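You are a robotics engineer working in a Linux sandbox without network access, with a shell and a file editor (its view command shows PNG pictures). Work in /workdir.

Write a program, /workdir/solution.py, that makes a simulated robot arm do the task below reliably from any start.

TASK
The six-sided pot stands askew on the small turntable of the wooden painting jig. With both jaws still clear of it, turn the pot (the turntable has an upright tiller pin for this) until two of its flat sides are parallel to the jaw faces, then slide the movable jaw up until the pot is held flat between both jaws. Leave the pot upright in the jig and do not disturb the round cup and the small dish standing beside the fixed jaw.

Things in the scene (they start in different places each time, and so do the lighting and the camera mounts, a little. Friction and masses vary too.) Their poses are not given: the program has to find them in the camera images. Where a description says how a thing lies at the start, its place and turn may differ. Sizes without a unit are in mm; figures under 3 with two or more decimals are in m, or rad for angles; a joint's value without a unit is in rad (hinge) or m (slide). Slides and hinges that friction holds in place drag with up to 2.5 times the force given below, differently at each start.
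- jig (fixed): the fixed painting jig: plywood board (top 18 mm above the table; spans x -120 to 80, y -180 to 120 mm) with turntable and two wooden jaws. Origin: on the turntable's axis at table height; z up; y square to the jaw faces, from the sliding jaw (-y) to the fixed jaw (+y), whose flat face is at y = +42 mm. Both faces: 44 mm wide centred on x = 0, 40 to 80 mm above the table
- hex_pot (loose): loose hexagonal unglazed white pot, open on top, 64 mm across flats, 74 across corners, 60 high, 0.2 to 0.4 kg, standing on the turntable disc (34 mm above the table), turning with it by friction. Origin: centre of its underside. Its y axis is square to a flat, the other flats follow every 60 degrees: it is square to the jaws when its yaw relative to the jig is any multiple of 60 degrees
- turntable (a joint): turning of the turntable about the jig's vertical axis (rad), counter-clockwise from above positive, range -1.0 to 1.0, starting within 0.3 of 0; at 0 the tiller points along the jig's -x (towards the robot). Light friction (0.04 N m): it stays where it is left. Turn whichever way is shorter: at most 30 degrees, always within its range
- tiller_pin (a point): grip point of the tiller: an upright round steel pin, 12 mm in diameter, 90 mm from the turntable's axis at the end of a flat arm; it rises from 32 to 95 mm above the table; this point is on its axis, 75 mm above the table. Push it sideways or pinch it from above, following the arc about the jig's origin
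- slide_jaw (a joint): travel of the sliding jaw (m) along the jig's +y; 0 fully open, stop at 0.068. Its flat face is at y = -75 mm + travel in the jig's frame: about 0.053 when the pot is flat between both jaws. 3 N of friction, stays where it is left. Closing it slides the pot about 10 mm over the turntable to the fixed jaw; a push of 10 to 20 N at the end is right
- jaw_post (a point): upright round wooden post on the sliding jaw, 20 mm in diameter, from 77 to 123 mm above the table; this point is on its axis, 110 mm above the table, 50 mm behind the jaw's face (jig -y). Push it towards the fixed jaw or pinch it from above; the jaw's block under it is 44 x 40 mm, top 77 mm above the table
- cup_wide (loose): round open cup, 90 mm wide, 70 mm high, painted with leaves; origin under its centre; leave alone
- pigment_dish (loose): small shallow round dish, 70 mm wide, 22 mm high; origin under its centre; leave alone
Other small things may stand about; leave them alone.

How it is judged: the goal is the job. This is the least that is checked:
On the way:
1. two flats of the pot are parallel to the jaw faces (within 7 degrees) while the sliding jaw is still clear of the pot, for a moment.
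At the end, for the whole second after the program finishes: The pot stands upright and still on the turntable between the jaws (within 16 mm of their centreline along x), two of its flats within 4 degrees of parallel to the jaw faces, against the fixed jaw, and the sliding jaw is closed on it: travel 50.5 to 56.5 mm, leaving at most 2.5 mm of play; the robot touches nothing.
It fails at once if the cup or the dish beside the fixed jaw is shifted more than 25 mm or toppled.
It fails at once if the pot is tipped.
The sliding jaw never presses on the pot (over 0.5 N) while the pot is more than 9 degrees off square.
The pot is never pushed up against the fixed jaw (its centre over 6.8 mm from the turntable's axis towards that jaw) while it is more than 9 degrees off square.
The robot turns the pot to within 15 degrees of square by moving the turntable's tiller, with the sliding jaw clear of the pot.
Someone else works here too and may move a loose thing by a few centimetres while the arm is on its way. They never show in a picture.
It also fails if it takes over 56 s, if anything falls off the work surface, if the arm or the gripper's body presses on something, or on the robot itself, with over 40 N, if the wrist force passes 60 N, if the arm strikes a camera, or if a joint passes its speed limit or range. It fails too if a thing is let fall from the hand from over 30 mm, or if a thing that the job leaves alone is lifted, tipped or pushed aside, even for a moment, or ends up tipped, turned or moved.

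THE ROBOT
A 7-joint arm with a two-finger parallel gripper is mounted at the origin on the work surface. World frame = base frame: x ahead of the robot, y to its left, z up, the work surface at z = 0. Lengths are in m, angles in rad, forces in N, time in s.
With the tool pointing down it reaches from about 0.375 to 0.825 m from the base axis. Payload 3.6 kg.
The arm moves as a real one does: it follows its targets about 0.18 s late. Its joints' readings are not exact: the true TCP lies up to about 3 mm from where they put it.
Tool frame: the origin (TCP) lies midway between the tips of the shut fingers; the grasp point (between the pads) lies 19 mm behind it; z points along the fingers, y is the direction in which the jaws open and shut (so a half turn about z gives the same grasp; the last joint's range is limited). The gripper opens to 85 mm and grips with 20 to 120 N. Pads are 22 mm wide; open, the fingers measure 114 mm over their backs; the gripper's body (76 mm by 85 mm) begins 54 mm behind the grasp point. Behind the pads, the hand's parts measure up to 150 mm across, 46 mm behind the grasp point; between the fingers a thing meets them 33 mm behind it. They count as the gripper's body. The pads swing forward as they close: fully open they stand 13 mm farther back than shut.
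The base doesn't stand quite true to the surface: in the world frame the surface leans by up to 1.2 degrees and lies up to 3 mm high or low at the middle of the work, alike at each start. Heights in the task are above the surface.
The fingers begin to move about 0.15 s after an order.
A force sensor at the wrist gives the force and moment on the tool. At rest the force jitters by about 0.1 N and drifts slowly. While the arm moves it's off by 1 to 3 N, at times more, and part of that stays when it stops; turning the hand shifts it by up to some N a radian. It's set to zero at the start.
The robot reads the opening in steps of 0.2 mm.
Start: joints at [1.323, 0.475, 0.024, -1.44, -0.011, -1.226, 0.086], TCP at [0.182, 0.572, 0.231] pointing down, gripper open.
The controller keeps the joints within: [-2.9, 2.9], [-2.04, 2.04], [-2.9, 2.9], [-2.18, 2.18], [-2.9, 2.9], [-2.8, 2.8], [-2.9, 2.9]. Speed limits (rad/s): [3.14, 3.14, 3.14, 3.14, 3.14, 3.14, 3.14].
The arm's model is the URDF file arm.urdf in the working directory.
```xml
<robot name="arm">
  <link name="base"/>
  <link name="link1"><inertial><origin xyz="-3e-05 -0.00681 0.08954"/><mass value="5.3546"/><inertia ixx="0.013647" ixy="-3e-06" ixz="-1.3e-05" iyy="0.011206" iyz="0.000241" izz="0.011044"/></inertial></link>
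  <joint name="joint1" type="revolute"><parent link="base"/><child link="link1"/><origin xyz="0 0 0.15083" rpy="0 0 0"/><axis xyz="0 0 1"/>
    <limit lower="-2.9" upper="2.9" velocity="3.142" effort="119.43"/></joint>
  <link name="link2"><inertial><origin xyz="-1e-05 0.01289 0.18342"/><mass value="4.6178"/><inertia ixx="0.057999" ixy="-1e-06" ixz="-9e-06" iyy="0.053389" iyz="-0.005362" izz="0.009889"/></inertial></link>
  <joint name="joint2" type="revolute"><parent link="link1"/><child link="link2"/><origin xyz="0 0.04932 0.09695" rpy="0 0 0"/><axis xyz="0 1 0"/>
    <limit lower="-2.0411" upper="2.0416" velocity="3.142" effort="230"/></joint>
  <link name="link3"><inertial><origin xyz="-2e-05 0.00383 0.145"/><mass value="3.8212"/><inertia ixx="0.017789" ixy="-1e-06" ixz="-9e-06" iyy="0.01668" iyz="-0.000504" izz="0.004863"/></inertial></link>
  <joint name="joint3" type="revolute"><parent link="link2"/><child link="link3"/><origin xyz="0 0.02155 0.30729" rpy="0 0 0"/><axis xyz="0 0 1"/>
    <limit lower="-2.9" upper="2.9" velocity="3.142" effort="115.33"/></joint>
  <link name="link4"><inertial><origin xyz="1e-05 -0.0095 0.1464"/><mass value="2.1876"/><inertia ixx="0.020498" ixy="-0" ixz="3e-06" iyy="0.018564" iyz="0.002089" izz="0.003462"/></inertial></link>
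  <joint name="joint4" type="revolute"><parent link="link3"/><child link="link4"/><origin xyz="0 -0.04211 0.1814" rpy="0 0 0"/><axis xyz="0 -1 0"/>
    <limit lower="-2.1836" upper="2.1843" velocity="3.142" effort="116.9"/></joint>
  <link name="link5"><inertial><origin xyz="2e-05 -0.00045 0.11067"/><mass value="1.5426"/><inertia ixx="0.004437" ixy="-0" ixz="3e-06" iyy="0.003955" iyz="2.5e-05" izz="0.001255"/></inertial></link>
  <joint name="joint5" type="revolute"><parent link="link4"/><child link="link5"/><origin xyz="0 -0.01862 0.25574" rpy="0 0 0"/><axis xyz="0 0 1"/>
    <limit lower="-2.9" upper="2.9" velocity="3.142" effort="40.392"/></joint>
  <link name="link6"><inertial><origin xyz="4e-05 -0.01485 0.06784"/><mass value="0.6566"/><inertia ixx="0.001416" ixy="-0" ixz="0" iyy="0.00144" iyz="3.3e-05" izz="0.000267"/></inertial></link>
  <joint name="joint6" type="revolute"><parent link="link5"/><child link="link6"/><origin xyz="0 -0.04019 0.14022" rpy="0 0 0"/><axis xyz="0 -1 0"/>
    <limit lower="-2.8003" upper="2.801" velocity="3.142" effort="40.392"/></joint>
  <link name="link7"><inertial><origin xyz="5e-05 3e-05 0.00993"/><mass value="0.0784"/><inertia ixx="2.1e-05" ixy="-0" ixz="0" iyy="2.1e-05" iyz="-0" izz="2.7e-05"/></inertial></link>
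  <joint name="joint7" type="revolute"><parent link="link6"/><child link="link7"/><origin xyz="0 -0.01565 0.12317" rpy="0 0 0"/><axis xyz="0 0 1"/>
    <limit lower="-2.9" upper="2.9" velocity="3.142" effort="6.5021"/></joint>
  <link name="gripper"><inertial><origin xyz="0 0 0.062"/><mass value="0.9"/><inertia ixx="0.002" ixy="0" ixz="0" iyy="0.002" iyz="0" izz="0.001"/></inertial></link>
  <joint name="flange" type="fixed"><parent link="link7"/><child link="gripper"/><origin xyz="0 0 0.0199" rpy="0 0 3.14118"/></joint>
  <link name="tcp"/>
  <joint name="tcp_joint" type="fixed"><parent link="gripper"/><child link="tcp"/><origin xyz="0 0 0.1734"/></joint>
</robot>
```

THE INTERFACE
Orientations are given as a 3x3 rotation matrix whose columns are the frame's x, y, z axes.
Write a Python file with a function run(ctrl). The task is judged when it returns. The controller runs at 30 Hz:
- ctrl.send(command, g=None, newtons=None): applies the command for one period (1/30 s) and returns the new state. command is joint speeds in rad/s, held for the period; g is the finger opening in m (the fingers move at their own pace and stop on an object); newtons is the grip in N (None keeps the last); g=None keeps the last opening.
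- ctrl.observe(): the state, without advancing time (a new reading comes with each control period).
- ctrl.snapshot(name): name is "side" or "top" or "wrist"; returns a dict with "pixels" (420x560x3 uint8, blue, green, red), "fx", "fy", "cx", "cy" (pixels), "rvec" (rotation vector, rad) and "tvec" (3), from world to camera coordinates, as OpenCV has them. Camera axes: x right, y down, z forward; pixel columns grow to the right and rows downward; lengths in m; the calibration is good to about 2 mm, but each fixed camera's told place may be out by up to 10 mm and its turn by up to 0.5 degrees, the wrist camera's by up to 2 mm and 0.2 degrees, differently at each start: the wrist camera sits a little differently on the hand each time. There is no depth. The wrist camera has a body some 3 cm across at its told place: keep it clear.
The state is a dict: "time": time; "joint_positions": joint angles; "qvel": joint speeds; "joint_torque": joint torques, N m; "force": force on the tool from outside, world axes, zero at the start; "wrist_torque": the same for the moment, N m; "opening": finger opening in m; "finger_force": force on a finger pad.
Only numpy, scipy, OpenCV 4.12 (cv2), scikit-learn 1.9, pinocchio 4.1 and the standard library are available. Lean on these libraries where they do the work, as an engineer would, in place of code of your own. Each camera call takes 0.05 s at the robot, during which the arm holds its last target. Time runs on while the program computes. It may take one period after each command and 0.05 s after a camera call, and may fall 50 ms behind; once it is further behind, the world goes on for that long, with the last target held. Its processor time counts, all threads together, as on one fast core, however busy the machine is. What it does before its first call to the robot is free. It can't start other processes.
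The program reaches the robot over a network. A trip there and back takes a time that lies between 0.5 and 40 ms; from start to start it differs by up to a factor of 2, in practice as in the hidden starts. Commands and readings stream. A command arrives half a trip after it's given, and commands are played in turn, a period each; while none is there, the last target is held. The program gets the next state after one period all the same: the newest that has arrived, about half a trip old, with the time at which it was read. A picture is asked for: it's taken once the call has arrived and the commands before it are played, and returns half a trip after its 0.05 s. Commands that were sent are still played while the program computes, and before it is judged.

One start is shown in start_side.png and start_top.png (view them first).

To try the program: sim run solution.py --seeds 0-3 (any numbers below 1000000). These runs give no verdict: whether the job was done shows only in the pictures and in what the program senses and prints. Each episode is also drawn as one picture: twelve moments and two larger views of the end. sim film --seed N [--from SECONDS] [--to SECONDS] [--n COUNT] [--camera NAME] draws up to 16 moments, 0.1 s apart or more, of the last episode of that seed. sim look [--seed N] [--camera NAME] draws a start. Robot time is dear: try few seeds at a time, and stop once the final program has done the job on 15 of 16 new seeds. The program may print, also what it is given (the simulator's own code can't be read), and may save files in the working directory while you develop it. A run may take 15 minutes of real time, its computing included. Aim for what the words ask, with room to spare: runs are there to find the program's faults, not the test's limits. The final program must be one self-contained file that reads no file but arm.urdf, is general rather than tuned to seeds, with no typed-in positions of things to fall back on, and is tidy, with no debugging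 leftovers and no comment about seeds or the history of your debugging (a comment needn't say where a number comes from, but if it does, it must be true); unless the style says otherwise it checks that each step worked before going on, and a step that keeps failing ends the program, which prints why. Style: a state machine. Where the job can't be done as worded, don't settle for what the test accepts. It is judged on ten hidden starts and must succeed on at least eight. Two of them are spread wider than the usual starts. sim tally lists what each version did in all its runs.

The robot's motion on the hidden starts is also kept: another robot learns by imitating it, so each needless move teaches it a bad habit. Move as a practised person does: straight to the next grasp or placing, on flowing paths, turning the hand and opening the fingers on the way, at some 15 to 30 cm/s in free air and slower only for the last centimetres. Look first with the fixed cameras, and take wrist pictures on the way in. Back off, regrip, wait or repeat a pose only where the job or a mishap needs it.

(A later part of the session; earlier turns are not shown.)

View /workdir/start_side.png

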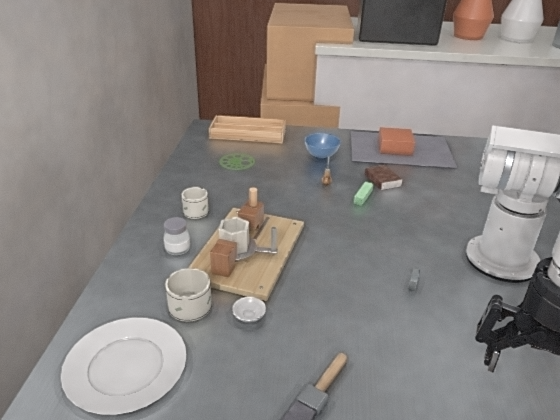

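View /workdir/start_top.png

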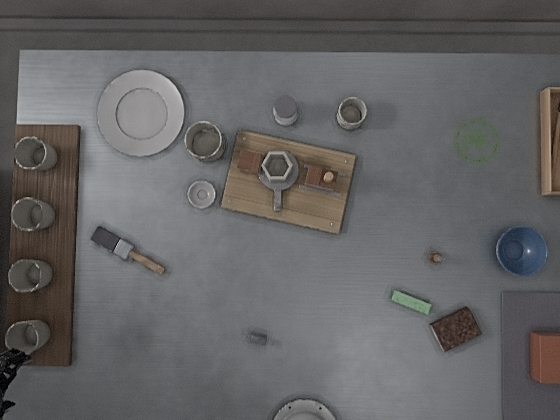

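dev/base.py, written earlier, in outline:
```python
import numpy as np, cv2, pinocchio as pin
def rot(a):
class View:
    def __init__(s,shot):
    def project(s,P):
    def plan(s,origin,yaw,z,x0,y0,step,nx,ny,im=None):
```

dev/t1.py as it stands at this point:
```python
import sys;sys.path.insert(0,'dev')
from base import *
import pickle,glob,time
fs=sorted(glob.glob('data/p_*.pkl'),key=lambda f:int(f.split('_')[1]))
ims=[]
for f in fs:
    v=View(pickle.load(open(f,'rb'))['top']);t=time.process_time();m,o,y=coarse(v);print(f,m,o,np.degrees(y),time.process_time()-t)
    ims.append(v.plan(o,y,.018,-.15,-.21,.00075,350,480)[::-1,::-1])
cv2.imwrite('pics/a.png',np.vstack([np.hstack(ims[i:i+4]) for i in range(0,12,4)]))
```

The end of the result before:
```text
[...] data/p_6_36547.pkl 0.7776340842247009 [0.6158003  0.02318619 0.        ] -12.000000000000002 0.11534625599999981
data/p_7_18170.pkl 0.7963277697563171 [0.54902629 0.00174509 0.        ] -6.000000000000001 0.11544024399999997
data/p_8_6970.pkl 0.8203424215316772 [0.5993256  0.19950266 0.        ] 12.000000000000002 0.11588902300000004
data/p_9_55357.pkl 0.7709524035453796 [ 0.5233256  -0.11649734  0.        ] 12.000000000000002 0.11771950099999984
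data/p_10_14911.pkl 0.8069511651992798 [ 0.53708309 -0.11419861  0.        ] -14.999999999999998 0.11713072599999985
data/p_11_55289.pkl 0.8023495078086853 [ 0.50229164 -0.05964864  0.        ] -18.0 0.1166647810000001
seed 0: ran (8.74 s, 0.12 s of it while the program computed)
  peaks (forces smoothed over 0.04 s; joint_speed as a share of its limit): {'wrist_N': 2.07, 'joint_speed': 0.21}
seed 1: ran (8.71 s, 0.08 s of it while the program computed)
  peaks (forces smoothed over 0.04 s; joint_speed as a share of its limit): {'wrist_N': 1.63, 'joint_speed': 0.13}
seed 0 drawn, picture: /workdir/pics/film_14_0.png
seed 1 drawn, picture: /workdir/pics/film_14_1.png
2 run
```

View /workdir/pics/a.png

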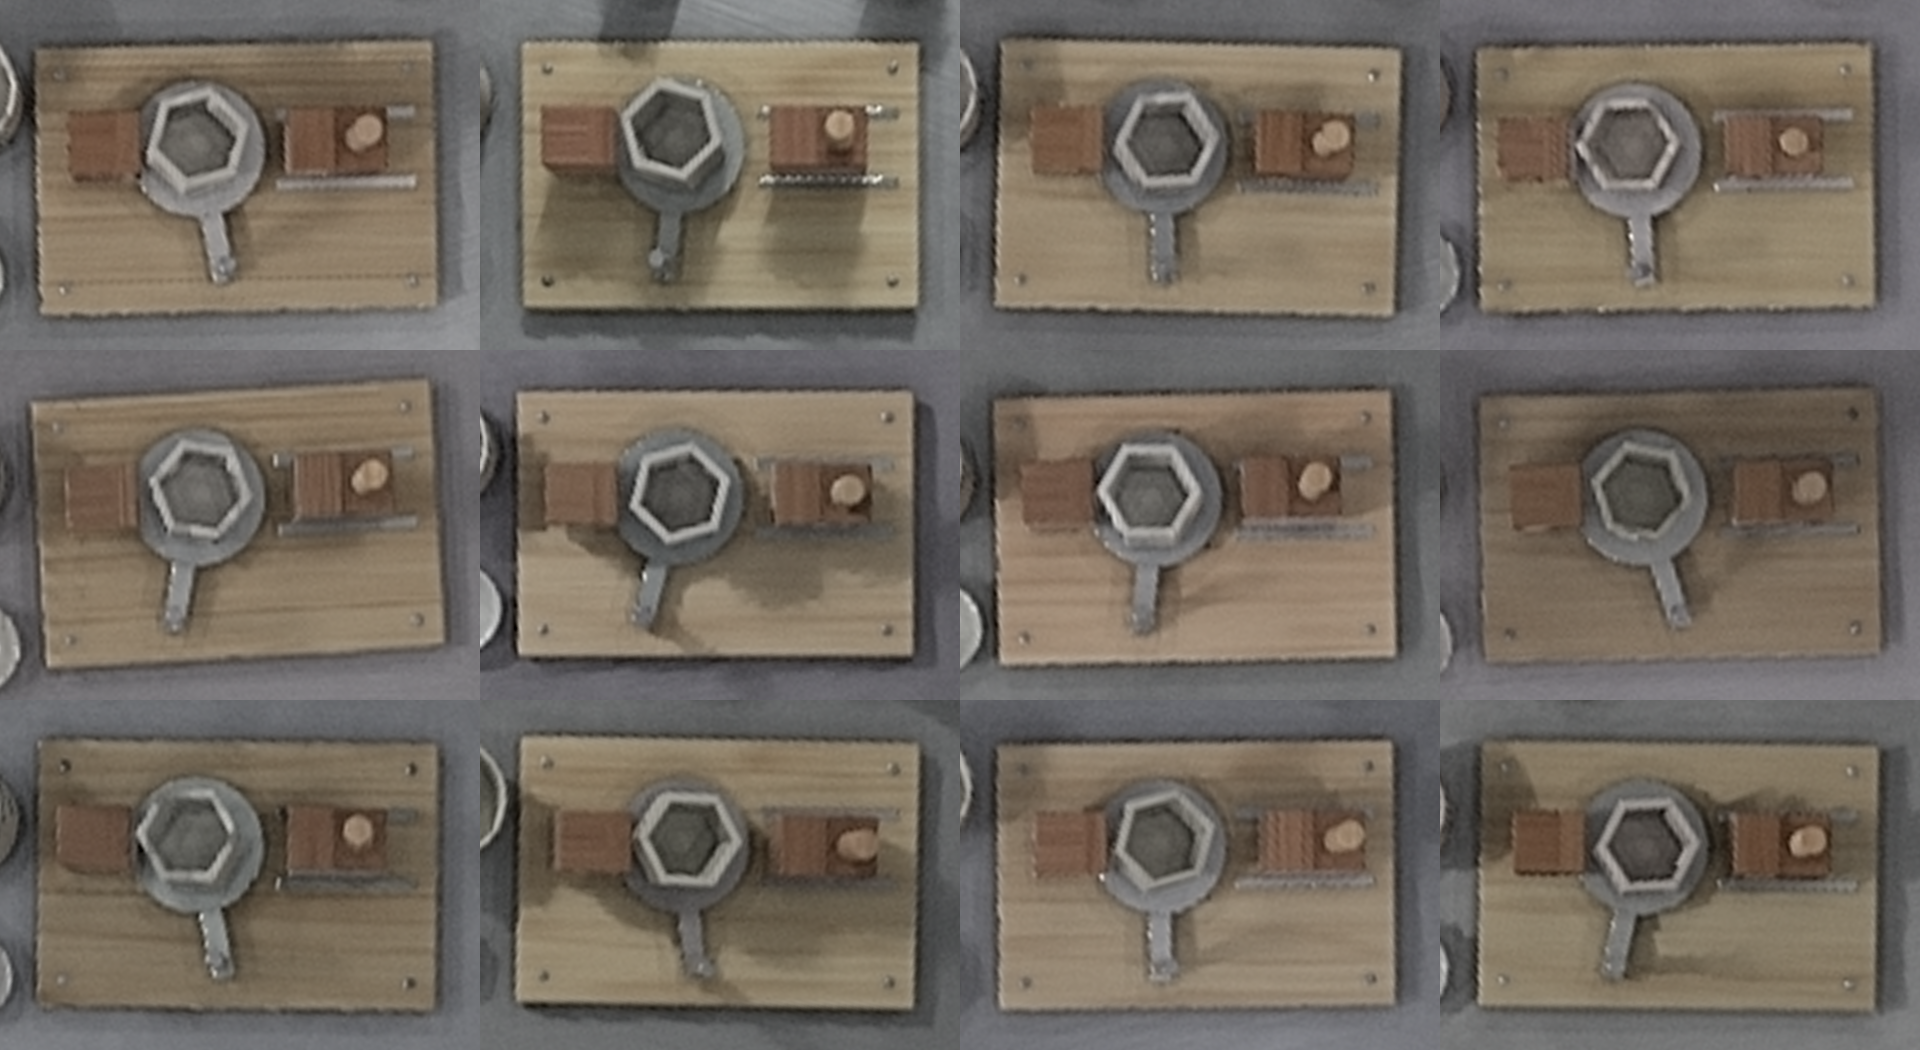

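```bash
cd /workdir; cat > dev/t2.py <<'E'
import sys;sys.path.insert(0,'dev')
from base import *
import pickle,glob
np.set_printoptions(precision=4,suppress=True,linewidth=150)
model=pin.buildModelFromUrdf('arm.urdf');data=model.createData();F=model.getFrameId('tcp')
def fk(q):
    pin.framesForwardKinematics(model,data,q);return data.oMf[F].copy()
for i,f in enumerate(sorted(glob.glob('data/q_*.pkl'))):
    log,shots,o,yaw=pickle.load(open(f,'rb'))
    ims=[d['pixels'] for n,d,s in shots[2:]]
    ims.append(shots[0][1]['pixels'])
    cv2.imwrite(f'pics/b{i}.png',np.vstack([np.hstack(ims[k:k+3]) for k in range(0,9,3)]))
    for p,q,s in log[::8]: print('%.3f'%s['time'],p,(fk(s['joint_positions']).translation-p[:3])*1e3,s['force'],s['opening'])
    print(q)
    for n,d,s in shots:
        if n=='wrist':
            v=View(d);print(s['time'],fk(s['joint_positions']).actInv(v.eye))
E
python dev/t2.py
```

View /workdir/pics/b0.png

View /workdir/pics/b1.png

```text
0.258 [0.1819 0.5707 0.2274 1.2613] [-0.0818  0.0298 -0.0239] [-0.3895  0.2239 -0.0865] 0.085405
0.525 [0.1842 0.5664 0.2272 1.2497] [-1.0627  4.2775  1.4853] [-0.4011  0.1882 -0.6912] 0.066185
0.792 [0.1952 0.5455 0.2259 1.1932] [-7.7647 15.512   4.2091] [-0.8022  0.9238 -0.4688] 0.03999
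1.058 [0.2184 0.5014 0.2231 1.0744] [-15.8401  30.1389   5.5333] [-0.6056  1.1149 -0.1818] 0.03999
1.325 [0.2535 0.4346 0.219  0.8942] [-22.1121  44.13     6.526 ] [-1.0603  0.6129 -0.4725] 0.03999
1.592 [0.2979 0.3503 0.2138 0.6668] [-26.689   54.7151   7.2092] [-0.3794  1.1439  0.4497] 0.03999
1.858 [0.3469 0.2571 0.208  0.4156] [-28.5299  59.7478   7.3875] [ 1.3248 -1.2127 -0.4663] 0.03999
2.125 [0.3952 0.1653 0.2023 0.1679] [-27.386   58.384    8.4515] [-0.3403 -0.2494  0.5285] 0.03999
2.392 [ 0.4376  0.0846  0.1973 -0.0496] [-26.7754  48.8126   6.8445] [ 0.2568 -1.5646 -0.7911] 0.03999
2.708 [ 0.4699  0.0231  0.1935 -0.2154] [-18.8767  36.0529   6.2295] [ 0.4321 -0.1699 -0.9038] 0.03999
3.025 [ 0.49   -0.0149  0.1911 -0.3181] [-10.9789  18.9967   5.5126] [ 0.3931 -1.9017  0.9033] 0.03999
3.342 [ 0.4983 -0.0308  0.1901 -0.3609] [-2.7183  6.3507  3.9241] [ 0.6918 -1.6696 -0.3836] 0.03999
3.608 [ 0.4994 -0.0329  0.19   -0.3665] [0.5084 1.0669 3.3918] [ 0.4349 -1.1104 -0.6378] 0.03999
3.875 [ 0.4994 -0.0329  0.19   -0.3665] [1.1181 0.151  3.358 ] [ 0.6266 -1.2926 -0.3263] 0.03999
4.142 [ 0.4994 -0.0329  0.19   -0.3665] [1.1655 0.0101 3.3547] [ 0.3509 -1.3236 -0.3754] 0.03999
4.467 [ 0.4994 -0.0329  0.1801 -0.3665] [ 1.3187 -0.0662 12.528 ] [ 0.2752 -0.9131 -0.363 ] 0.03999
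4.733 [ 0.4994 -0.0329  0.1429 -0.3665] [ 2.3955 -0.4375 26.9814] [ 1.0628 -1.7408  0.6167] 0.03999
5.000 [ 0.4994 -0.0329  0.125  -0.3665] [ 1.6264  0.0048 11.7289] [ 0.9527 -1.6176 -0.432 ] 0.03999
5.267 [ 0.4994 -0.0329  0.125  -0.3665] [1.7446 0.0371 3.8858] [ 0.7624 -1.6143  0.0529] 0.03999
5.533 [ 0.4994 -0.0329  0.125  -0.3665] [1.6935 0.1245 3.4026] [ 0.6278 -1.4626 -0.1388] 0.03999
5.950 [ 0.501  -0.0437  0.1284 -0.3665] [-0.0091  9.7311 -0.1389] [ 1.3247 -1.3878 -0.0356] 0.03999
6.217 [ 0.5076 -0.0892  0.1429 -0.3665] [-3.9435 32.7771 -7.4915] [ 0.3818 -2.1583  0.2601] 0.03999
6.483 [ 0.5156 -0.1449  0.1606 -0.3665] [-3.9078 34.6795 -7.4737] [-0.1701 -1.6292 -0.2406] 0.03999
6.750 [ 0.5197 -0.1731  0.1695 -0.3665] [-2.0225 11.0513 -1.3731] [ 0.8006 -1.6804  0.1999] 0.03999
7.017 [ 0.52   -0.1747  0.17   -0.3665] [0.6959 0.1172 3.082 ] [ 0.4971 -1.3165 -0.162 ] 0.03999
7.283 [ 0.52   -0.1747  0.17   -0.3665] [1.2626 0.0387 3.5425] [ 0.6852 -1.0474 -0.1729] 0.03999
[ 0.0865  0.5734 -0.4995 -1.5679  0.2996 -1.0772 -0.1217]
2.475 [ 0.0708  0.0052 -0.1432]
2.8583 [ 0.071   0.0117 -0.143 ]
3.2417 [ 0.074  0.019 -0.143]
4.2333 [ 0.0775  0.0231 -0.1425]
5.5833 [ 0.0775  0.0231 -0.1425]
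7.4417 [ 0.0775  0.0231 -0.1424]
0.225 [0.1819 0.5707 0.2274 1.2613] [-0.0697  0.0181 -0.0319] [-0.2317 -0.0431 -0.3522] 0.085405
0.492 [0.1841 0.5681 0.2272 1.2546] [-1.0334  2.9753  1.5105] [-0.3319  0.2273 -0.0928] 0.066185
0.758 [0.195  0.5551 0.2259 1.2217] [-7.8456 10.1694  4.2563] [-0.4027  0.7466 -0.7345] 0.03999
1.025 [0.2178 0.5278 0.2231 1.1526] [-15.1295  19.0112   5.5503] [-0.9063  0.2328 -0.1364] 0.03999
1.292 [0.2523 0.4864 0.219  1.0477] [-21.1222  27.293    6.4223] [-0.6394  0.2998  0.8894] 0.03999
1.558 [0.2959 0.4342 0.2138 0.9154] [-25.9706  33.6847   6.9779] [-1.0071  0.4516  0.0024] 0.03999
1.825 [0.3441 0.3765 0.208  0.7693] [-27.9631  36.5221   7.1655] [-0.239   0.9802  1.1388] 0.03999
2.092 [0.3916 0.3196 0.2023 0.6251] [-26.9866  35.2985   7.7952] [-0.0255  0.2675 -0.6376] 0.03999
2.358 [0.4334 0.2697 0.1973 0.4986] [-24.3556  29.4523   8.4241] [-0.6347  0.2108  0.5051] 0.03999
2.675 [0.4652 0.2316 0.1935 0.4021] [-17.6632  21.5841   6.3817] [-0.5113  0.1477  0.6949] 0.03999
2.992 [0.4849 0.208  0.1911 0.3424] [-8.7939 12.5628  4.6711] [-1.4722  0.022  -0.2928] 0.03999
3.308 [0.4931 0.1982 0.1901 0.3174] [-2.2189  4.4496  3.88  ] [-1.0757  0.3928 -0.3451] 0.03999
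3.575 [0.4942 0.1969 0.19   0.3142] [0.5752 1.1427 3.6007] [-0.7131  0.081  -0.3341] 0.03999
3.842 [0.4942 0.1969 0.19   0.3142] [1.0714 0.5504 3.5574] [-0.8948  0.2265 -0.2203] 0.03999
4.108 [0.4942 0.1969 0.19   0.3142] [1.1244 0.4472 3.547 ] [-0.6515  0.3998 -0.3047] 0.03999
4.433 [0.4942 0.1969 0.1801 0.3142] [ 1.2612  0.5321 12.6929] [-1.1755  0.0726  0.1218] 0.03999
4.700 [0.4942 0.1969 0.1429 0.3142] [ 2.4958  0.2617 27.2111] [-0.4222 -0.7246 -0.3936] 0.03999
4.967 [0.4942 0.1969 0.125  0.3142] [ 1.666   0.4936 11.965 ] [-1.0936 -0.6533 -0.411 ] 0.03999
5.233 [0.4942 0.1969 0.125  0.3142] [1.677  0.6631 4.0893] [-0.8216  0.4257  0.1389] 0.03999
5.500 [0.4942 0.1969 0.125  0.3142] [1.5767 0.7269 3.6014] [-0.8252  0.0238  0.1771] 0.03999
5.917 [0.5022 0.1895 0.1284 0.3142] [-6.1313  6.7345 -0.2448] [-0.9716  0.4492 -0.0892] 0.03999
6.183 [0.5359 0.1583 0.1429 0.3142] [-22.7117  23.6599  -6.4769] [-1.2123  0.5194 -0.0025] 0.03999
6.450 [0.5773 0.1201 0.1606 0.3142] [-24.3234  24.8506  -7.4628] [-0.4571  0.0527 -0.7442] 0.03999
6.717 [0.5981 0.1008 0.1695 0.3142] [-8.7936  6.998  -1.4961] [-1.3156 -1.1336  0.3241] 0.03999
6.983 [0.5994 0.0996 0.17   0.3142] [0.4745 0.1677 3.2844] [-0.8458 -0.0008 -0.2642] 0.03999
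7.250 [0.5994 0.0996 0.17   0.3142] [1.1241 0.5131 3.8818] [-1.0639 -0.032  -0.159 ] 0.03999
[ 0.4163  0.6113 -0.2863 -1.4328  0.1808 -1.1233 -0.2129]
2.4417 [ 0.0767  0.0095 -0.1438]
2.825 [ 0.0754  0.0145 -0.1432]
3.2083 [ 0.0765  0.0193 -0.1427]
4.2 [ 0.0775  0.0231 -0.1425]
5.55 [ 0.0775  0.0231 -0.1425]
7.4083 [ 0.0775  0.0231 -0.1425]
```

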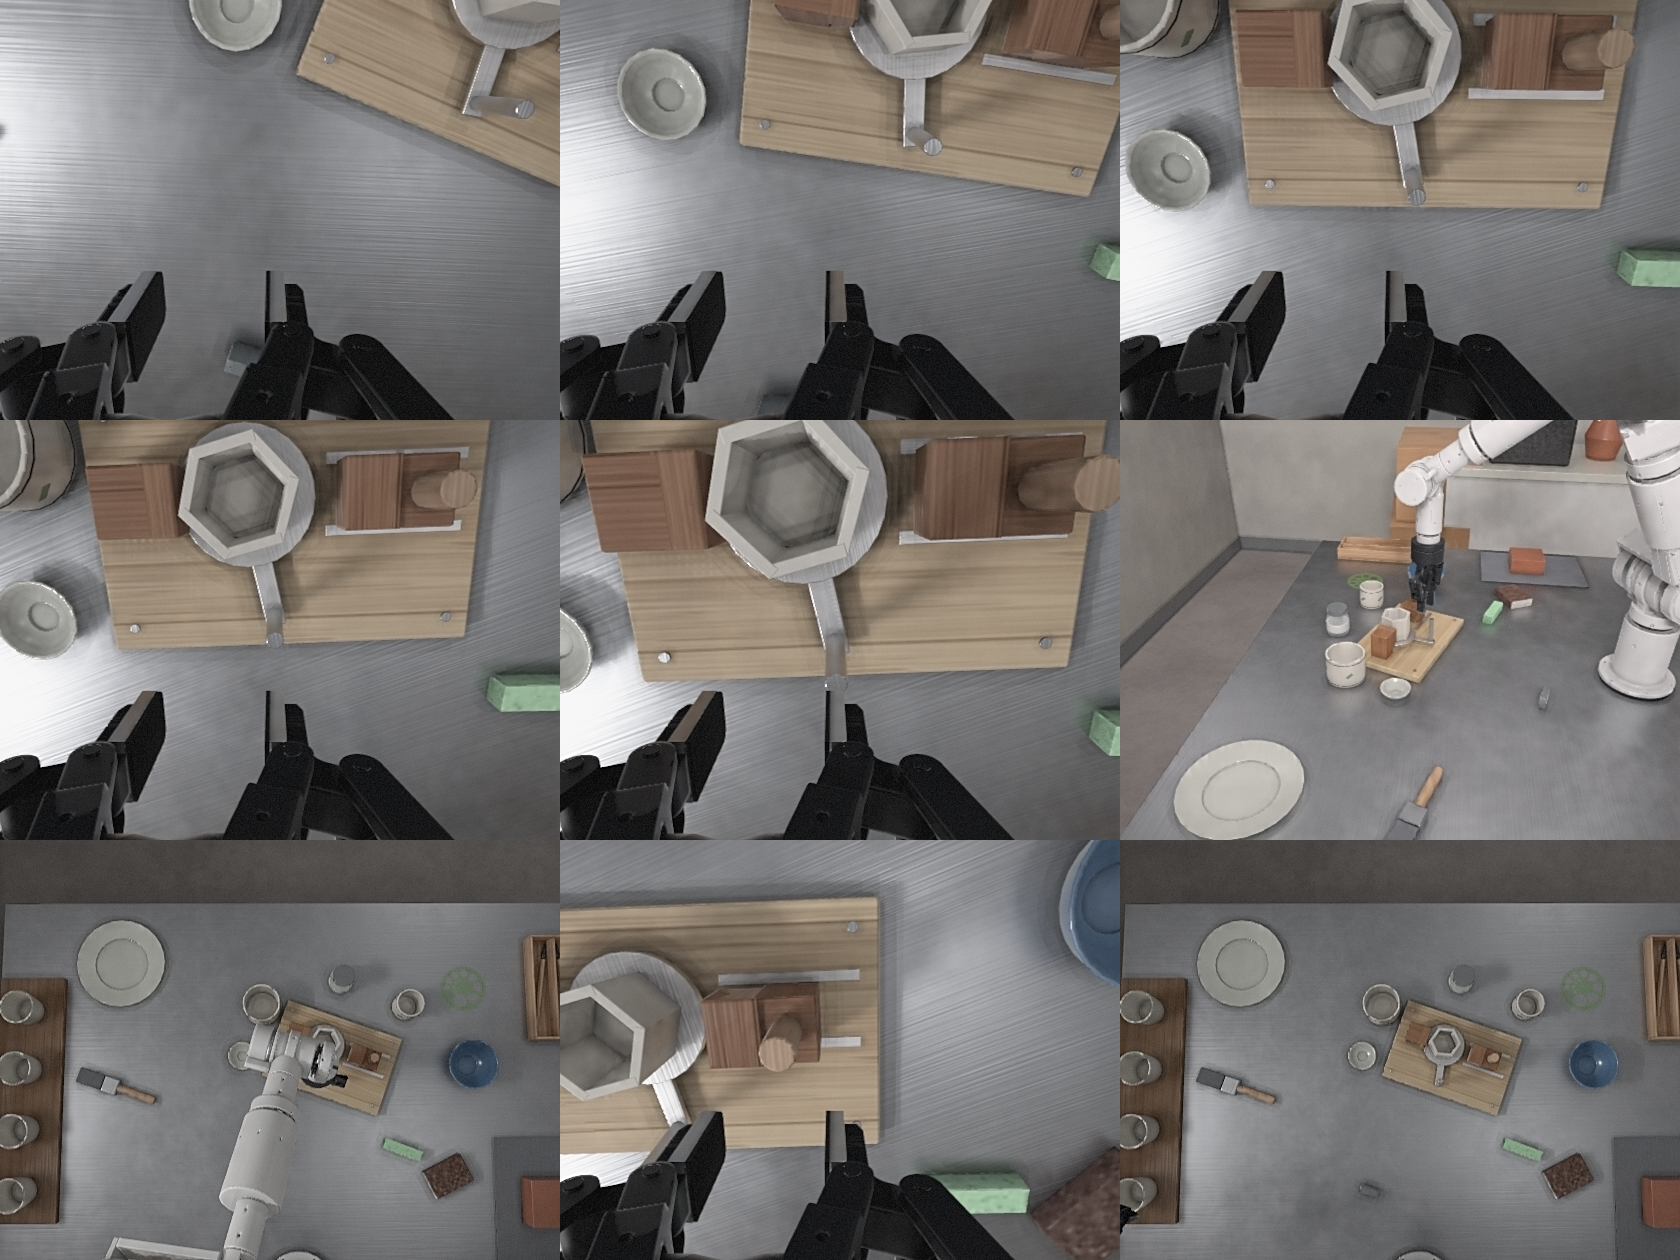

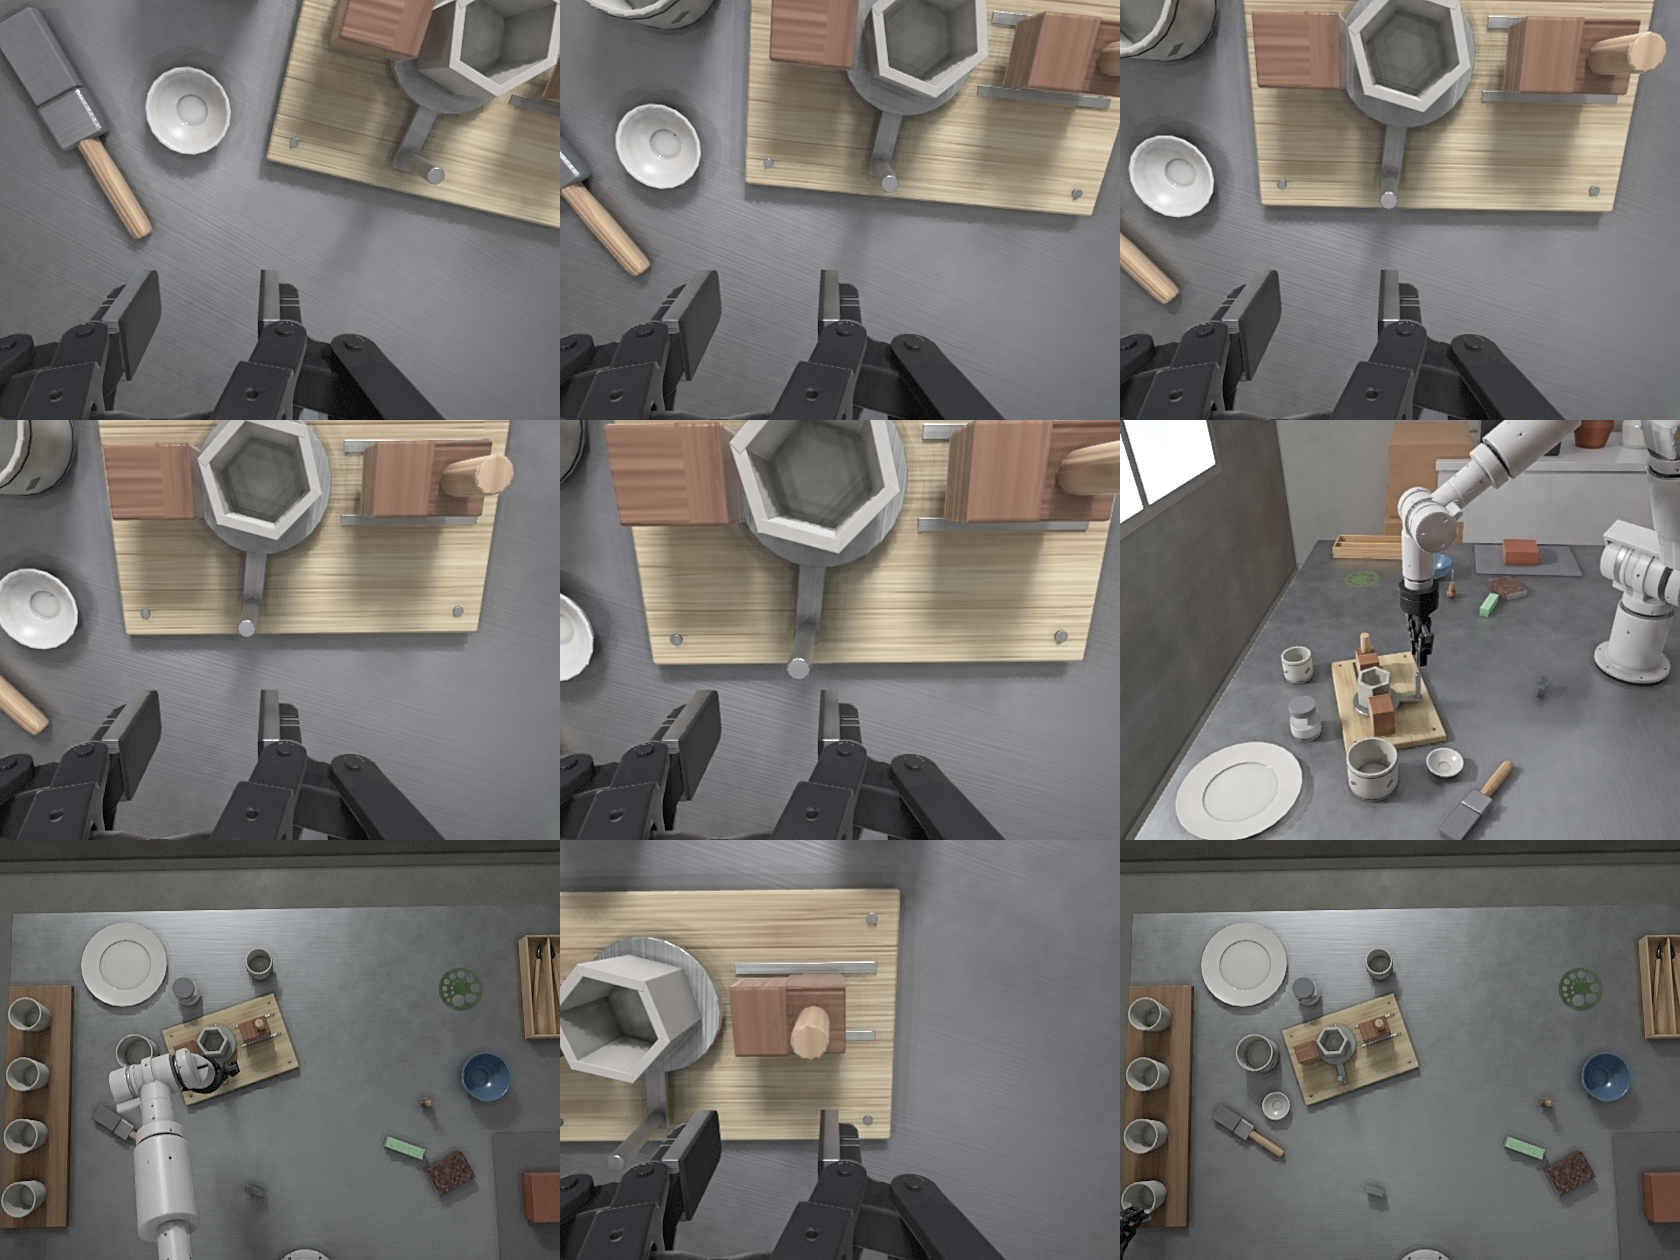

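```bash
cd /workdir; cat > dev/vis.py <<'E'
import cv2
import numpy as np
import pinocchio as pin
from scipy.optimize import least_squares

BOARD_X, BOARD_Y, BOARD_Z = (-0.120, 0.080), (-0.180, 0.120), 0.018
POT_APOTHEM, POT_WALL, RIM_Z = 0.032, 0.006, 0.094
TILLER_RADIUS, TILLER_HALF_WIDTH, TILLER_Z = 0.090, 0.008, 0.032
POST_Y, POST_RADIUS, POST_TOP = -0.125, 0.010, 0.123
FINGER_ROW = 265
SIXTH = np.pi / 3

def rot_z(a):
    c, s = np.cos(a), np.sin(a)
    return np.array([[c, -s, 0.0], [s, c, 0.0], [0.0, 0.0, 1.0]])

def wrap(angle, period):
    return (angle + period / 2) % period - period / 2

def to_world(jig, points):
    """Jig-frame points in the world; jig is (x, y, z, yaw, lean about x, lean about y)."""
    return np.asarray(points) @ (pin.exp3(np.array([jig[4], jig[5], 0.0])) @ rot_z(jig[3])).T + jig[:3]

class View:
    def __init__(self, shot, hand_in_view=False):
        self.pixels = shot["pixels"]
        self.R = cv2.Rodrigues(np.asarray(shot["rvec"], float))[0]
        self.t = np.asarray(shot["tvec"], float).ravel()
        self.K = np.array([[shot["fx"], 0, shot["cx"]], [0, shot["fy"], shot["cy"]], [0, 0, 1.0]])
        self.eye = -self.R.T @ self.t
        bgr = cv2.GaussianBlur(self.pixels[:FINGER_ROW if hand_in_view else None].astype(np.float32), (0, 0), 0.7)
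        blue, green, red = cv2.split(bgr)
        total = blue + green + red + 30
        self.light = np.log(total)
        self.wood = (red - blue) / total

    def project(self, points):
        c = (points @ self.R.T + self.t) @ self.K.T
        return c[..., :2] / c[..., 2:]

    def sample(self, channel, points):
        uv = self.project(points).astype(np.float32)
        return cv2.remap(channel, uv, None, cv2.INTER_LINEAR, borderMode=cv2.BORDER_CONSTANT, borderValue=np.nan)

def grid(xs, ys, z):
    x, y = np.meshgrid(xs, ys, indexing="ij")
    return np.stack([x, y, np.full_like(x, z)], -1)

def outline(corners, z, count, margin=0.1):
    a = np.column_stack([corners, np.broadcast_to(z, len(corners))])
    d = np.roll(a, -1, 0) - a
    d[:, 2] = 0
    share = np.linspace(margin, 1 - margin, count)[None, :, None]
    normals = np.cross(d, [0, 0, 1.0])
    normals /= np.linalg.norm(normals, axis=1, keepdims=True)
    return (a[:, None] + share * d[:, None]).reshape(-1, 3), np.repeat(normals, count, 0)

def hexagon(apothem, count):
    a = SIXTH * np.arange(6)
    return outline(apothem / np.cos(SIXTH / 2) * np.column_stack([np.cos(a), np.sin(a)]), RIM_Z, count, 0.15)

def fit_edges(view, channel, place, points, normals, start, spread, reaches, contrast, either_way=False):
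    """Fit parameters so that the model's edge points lie on steps down in the channel."""
    start, spread = np.asarray(start, float), np.asarray(spread, float)
    params = start
    for reach in reaches:
        steps = np.linspace(-reach, reach, 41)
        rays = place(params, points[:, None] + steps[None, :, None] * normals[:, None])
        profile = view.sample(channel, rays)
        uv = view.project(rays[:, [0, 20, -1]])
        pitch = np.median(np.linalg.norm(uv[:, 2] - uv[:, 0], axis=1)) / 40
        k = int(np.clip(round(1 / pitch), 1, 8))
        drop = profile[:, :-2 * k] - profile[:, 2 * k:]
        seen = np.isfinite(drop[:, 20 - k])
        drop = np.nan_to_num(np.where(np.reshape(either_way, (-1, 1)), abs(drop), drop))
        best = drop.argmax(1)
        found = np.flatnonzero(seen & (drop.max(1) > contrast) & (best > 0) & (best < drop.shape[1] - 1))
        if len(found) < 10:
            return params, 0.0
        left, mid, right = (drop[found, best[found] + i] for i in (-1, 0, 1))
        peak = best[found] + k + 0.5 * (left - right) / np.minimum(left - 2 * mid + right, -1e-9)
        edge = points[found] + ((peak - 20) * reach / 20)[:, None] * normals[found]
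        target = view.project(place(params, edge))
        along = view.project(place(params, edge + 0.001 * np.cross(normals[found], [0, 0, 1.0]))) - target
        across = along[:, ::-1] * [1, -1] / np.linalg.norm(along, axis=1, keepdims=True)

        def misses(p):
            return np.sum((view.project(place(p, points[found])) - target) * across, 1)

        params = start + spread * least_squares(
            lambda u: np.r_[misses(start + spread * u), u], (params - start) / spread,
            loss="soft_l1", f_scale=0.5, max_nfev=8).x
    return params, np.sum(abs(misses(params)) < 1.2) / seen.sum()

def search_board(view):
    step = 0.005
    xs, ys = np.arange(0.2, 1.0, step), np.arange(-0.6, 0.6, step)
    wood = view.sample(view.wood, grid(xs, ys, BOARD_Z))
    wood = np.nan_to_num(np.clip((wood - np.nanmedian(wood)) / 0.06, 0, 1))
    patch = grid(*[np.arange(-42, 43) * step] * 2, 0.0)
    middle = np.array([np.mean(BOARD_X), np.mean(BOARD_Y), 0.0])
    half = np.array([np.ptp(BOARD_X), np.ptp(BOARD_Y)]) / 2
    best = (-1.0, None)
    for yaw in np.radians(np.arange(-72, 73, 4)):
        outside = np.max(abs((patch @ rot_z(yaw))[..., :2]) - half, -1)
        inner, outer = (outside < 0) & (outside > -0.03), (outside > 0) & (outside < 0.02)
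        kernel = np.float32(inner / inner.sum() - outer / outer.sum())
        _, score, _, (j, i) = cv2.minMaxLoc(cv2.filter2D(wood, -1, kernel, borderType=cv2.BORDER_CONSTANT))
        if score > best[0]:
            best = (score, np.r_[[xs[i], ys[j], 0.0] - rot_z(yaw) @ middle, yaw, 0.0, 0.0])
    return best[1]

def fit_board(view, jig, spread, reaches):
    corners = np.array([(BOARD_X[i], BOARD_Y[j]) for i, j in ((0, 0), (1, 0), (1, 1), (0, 1))])
    points, normals = outline(corners, BOARD_Z, 40, 0.03)
    eye = rot_z(-jig[3]) @ (view.eye - jig[:3])
    points[np.sum((eye - points) * normals, 1) > 0, 2] = 0.0
    return fit_edges(view, view.wood, to_world, points, normals, jig, spread, reaches, 0.015)
E
cat > dev/t3.py <<'E'
import sys;sys.path.insert(0,'dev')
from vis import *
import pickle,glob,time
cv2.setNumThreads(1)
np.set_printoptions(precision=4,suppress=True,linewidth=150)
ims=[]
for i,f in enumerate(sorted(glob.glob('data/q_*.pkl'))):
    log,shots,o,yaw=pickle.load(open(f,'rb'))
    print('joint err',[ (log[k][2]['joint_positions']-log[k][1]) for k in (0,110,150,-1)])
    v=View(shots[0][1]);t=time.time();j0=search_board(v);j0,s=fit_board(v,j0,[.05,.05,.001,.1,.001,.001],(.02,.008));print(j0,s,time.time()-t)
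    for k,(n,d,st) in enumerate(shots):
        if n!='wrist':continue
        t=time.time();v=View(d,True);j,s=fit_board(v,j0,[.02,.02,.005,.02,.01,.01],(.025,.006,.003));print(j,s,time.time()-t)
        if k==5:
          for z in (.032,.094,.08):
            im=v.sample(v.pixels,to_world(j,grid(np.arange(.06,-.13,-.0004),np.arange(.11,-.15,-.0004),z)))
            for a in range(0,650,25): im[::3,a]=255 if a!=275 else 0
            for a in range(0,475,25): im[a,::3]=255 if a!=150 else 0
            ims.append(im)
cv2.imwrite('pics/a.png',np.vstack([np.hstack(ims[:3]),np.hstack(ims[3:])]))
E
python dev/t3.py
```

View /workdir/pics/a.png

```text
joint err [array([-0.0038,  0.0031,  0.0024,  0.0057,  0.0036, -0.0079, -0.0031]), array([ 0.004 , -0.0038, -0.0029,  0.0034, -0.0033, -0.002 ,  0.0017]), array([ 0.004 , -0.004 , -0.003 ,  0.0036, -0.0033, -0.0021,  0.0017]), array([ 0.0042, -0.0038, -0.0028,  0.0033, -0.0032, -0.0019,  0.0017])]
[ 0.581  -0.0593  0.0241 -0.3432  0.     -0.    ] 0.99375 0.13367986679077148
[ 0.578  -0.0626  0.0241 -0.3274 -0.      0.    ] 1.0 0.013676166534423828
[ 0.5797 -0.0718  0.024  -0.3246 -0.0012 -0.0011] 0.95 0.013316631317138672
[ 0.581  -0.0772  0.0238 -0.3203 -0.0215 -0.0058] 0.6161616161616161 0.017894268035888672
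[ 0.5814 -0.0792  0.0239 -0.3187 -0.0259 -0.0064] 0.5943396226415094 0.014839410781860352
[ 0.5819 -0.0493  0.0238 -0.3328  0.0005  0.001 ] 0.5 0.013777732849121094
[ 0.5731 -0.0624  0.0241 -0.3248  0.0004  0.0005] 1.0 0.013561487197875977
joint err [array([-0.0038,  0.0031,  0.0024,  0.0057,  0.0036, -0.0079, -0.0031]), array([ 0.004 , -0.0038, -0.0029,  0.0035, -0.0033, -0.002 ,  0.0018]), array([ 0.0039, -0.004 , -0.003 ,  0.0037, -0.0033, -0.0021,  0.0018]), array([ 0.004 , -0.0038, -0.0028,  0.0033, -0.0032, -0.0019,  0.0017])]
[ 0.5781  0.2218  0.0185  0.3144 -0.     -0.0001] 1.0 0.10364842414855957
[0.5915 0.2139 0.0184 0.3242 0.0004 0.    ] 1.0 0.016424894332885742
[ 0.5945  0.2082  0.0183  0.3257 -0.0027 -0.0073] 0.9696969696969697 0.015234708786010742
[ 0.5938  0.2066  0.0128  0.3259 -0.0017 -0.0123] 0.6764705882352942 0.014572381973266602
[ 0.5908  0.2225  0.0184  0.3232  0.0027 -0.0017] 0.6078431372549019 0.011290311813354492
[ 0.5778  0.2103  0.0016  0.3306  0.0019 -0.0074] 0.31958762886597936 0.015653133392333984
[ 0.5843  0.2112  0.0186  0.3256 -0.0006 -0.004 ] 1.0 0.014647483825683594
```

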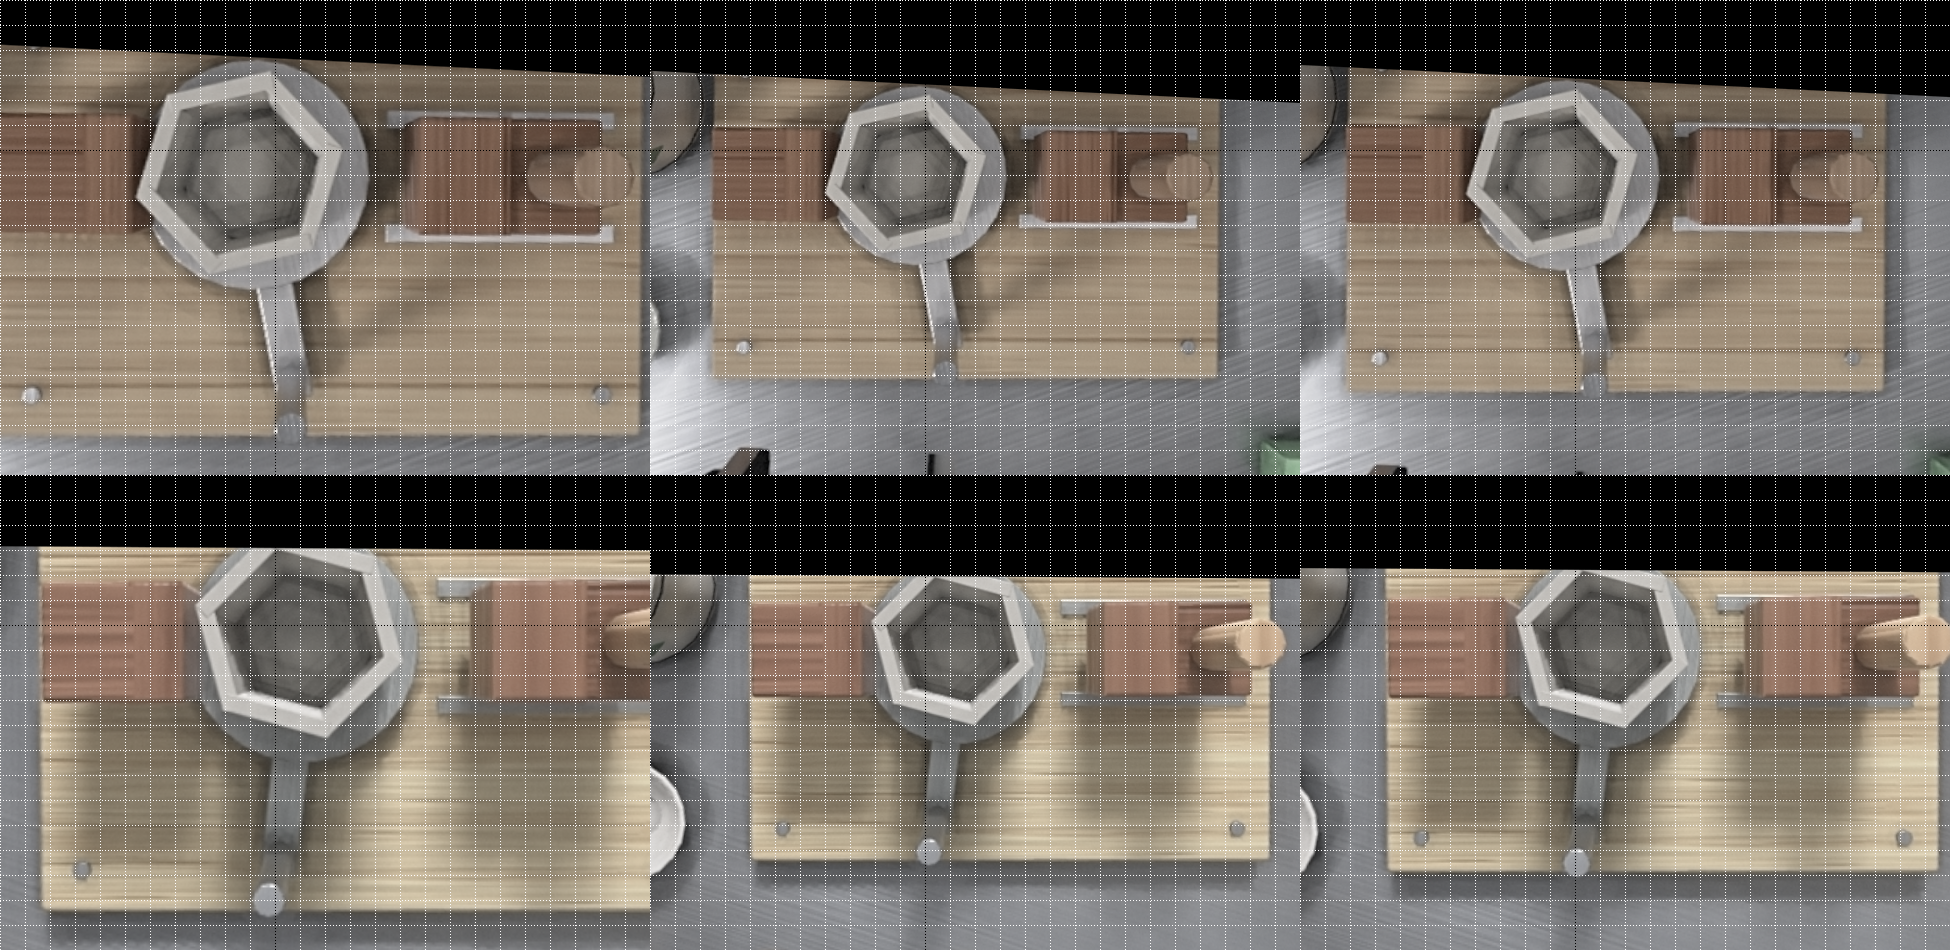

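```bash
cd /workdir; python - <<'E'
s=open('dev/vis.py').read()
s=s.replace('''        params = start + spread * least_squares(
            lambda u: np.r_[misses(start + spread * u), u], (params - start) / spread,
            loss="soft_l1", f_scale=0.5, max_nfev=8).x
''','''        def cost(u):
            m = misses(start + spread * u)
            return np.r_[0.4 * m / (1 + (m / 0.7) ** 2) ** 0.25, u]

        params = start + spread * least_squares(cost, (params - start) / spread, method="lm", ftol=1e-3).x
''')
open('dev/vis.py','w').write(s)
E
python dev/t3.py
```

View /workdir/pics/a.png

```text
joint err [array([-0.0038,  0.0031,  0.0024,  0.0057,  0.0036, -0.0079, -0.0031]), array([ 0.004 , -0.0038, -0.0029,  0.0034, -0.0033, -0.002 ,  0.0017]), array([ 0.004 , -0.004 , -0.003 ,  0.0036, -0.0033, -0.0021,  0.0017]), array([ 0.0042, -0.0038, -0.0028,  0.0033, -0.0032, -0.0019,  0.0017])]
[ 0.5839 -0.0637  0.0003 -0.3515 -0.      0.    ] 0.575 0.11729264259338379
[ 0.5787 -0.0638  0.0003 -0.329  -0.0002  0.0001] 1.0 0.011973857879638672
[ 0.577  -0.0648 -0.003  -0.3266  0.0017 -0.0026] 0.9866666666666667 0.012421369552612305
[ 0.5763 -0.0657 -0.0036 -0.3276  0.0001 -0.0043] 0.8857142857142857 0.011908531188964844
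[ 0.5758 -0.0659 -0.0039 -0.3276 -0.0009 -0.0045] 0.8454545454545455 0.014528274536132812
[ 0.5756 -0.0661 -0.0047 -0.3285 -0.     -0.004 ] 0.7075471698113207 0.015136241912841797
[ 0.5739 -0.0655  0.0003 -0.3272 -0.0003  0.0002] 1.0 0.01201009750366211
joint err [array([-0.0038,  0.0031,  0.0024,  0.0057,  0.0036, -0.0079, -0.0031]), array([ 0.004 , -0.0038, -0.0029,  0.0035, -0.0033, -0.002 ,  0.0018]), array([ 0.0039, -0.004 , -0.003 ,  0.0037, -0.0033, -0.0021,  0.0018]), array([ 0.004 , -0.0038, -0.0028,  0.0033, -0.0032, -0.0019,  0.0017])]
[0.5785 0.2235 0.0003 0.3231 0.     0.    ] 0.75 0.11791181564331055
[0.5885 0.2126 0.0003 0.3249 0.0002 0.0001] 1.0 0.0117950439453125
[ 0.5883  0.2103 -0.0021  0.3244  0.0008 -0.0016] 1.0 0.012210607528686523
[ 0.5879  0.2098 -0.0025  0.3245  0.0009 -0.004 ] 0.9238095238095239 0.01587080955505371
[ 0.5878  0.2092 -0.0031  0.323   0.002  -0.0004] 0.7924528301886793 0.014735937118530273
[ 0.5878  0.2097 -0.0035  0.3239  0.0003 -0.0025] 0.7978723404255319 0.01503896713256836
[ 0.5866  0.2088  0.0005  0.3256 -0.0002 -0.0007] 1.0 0.013059377670288086
```

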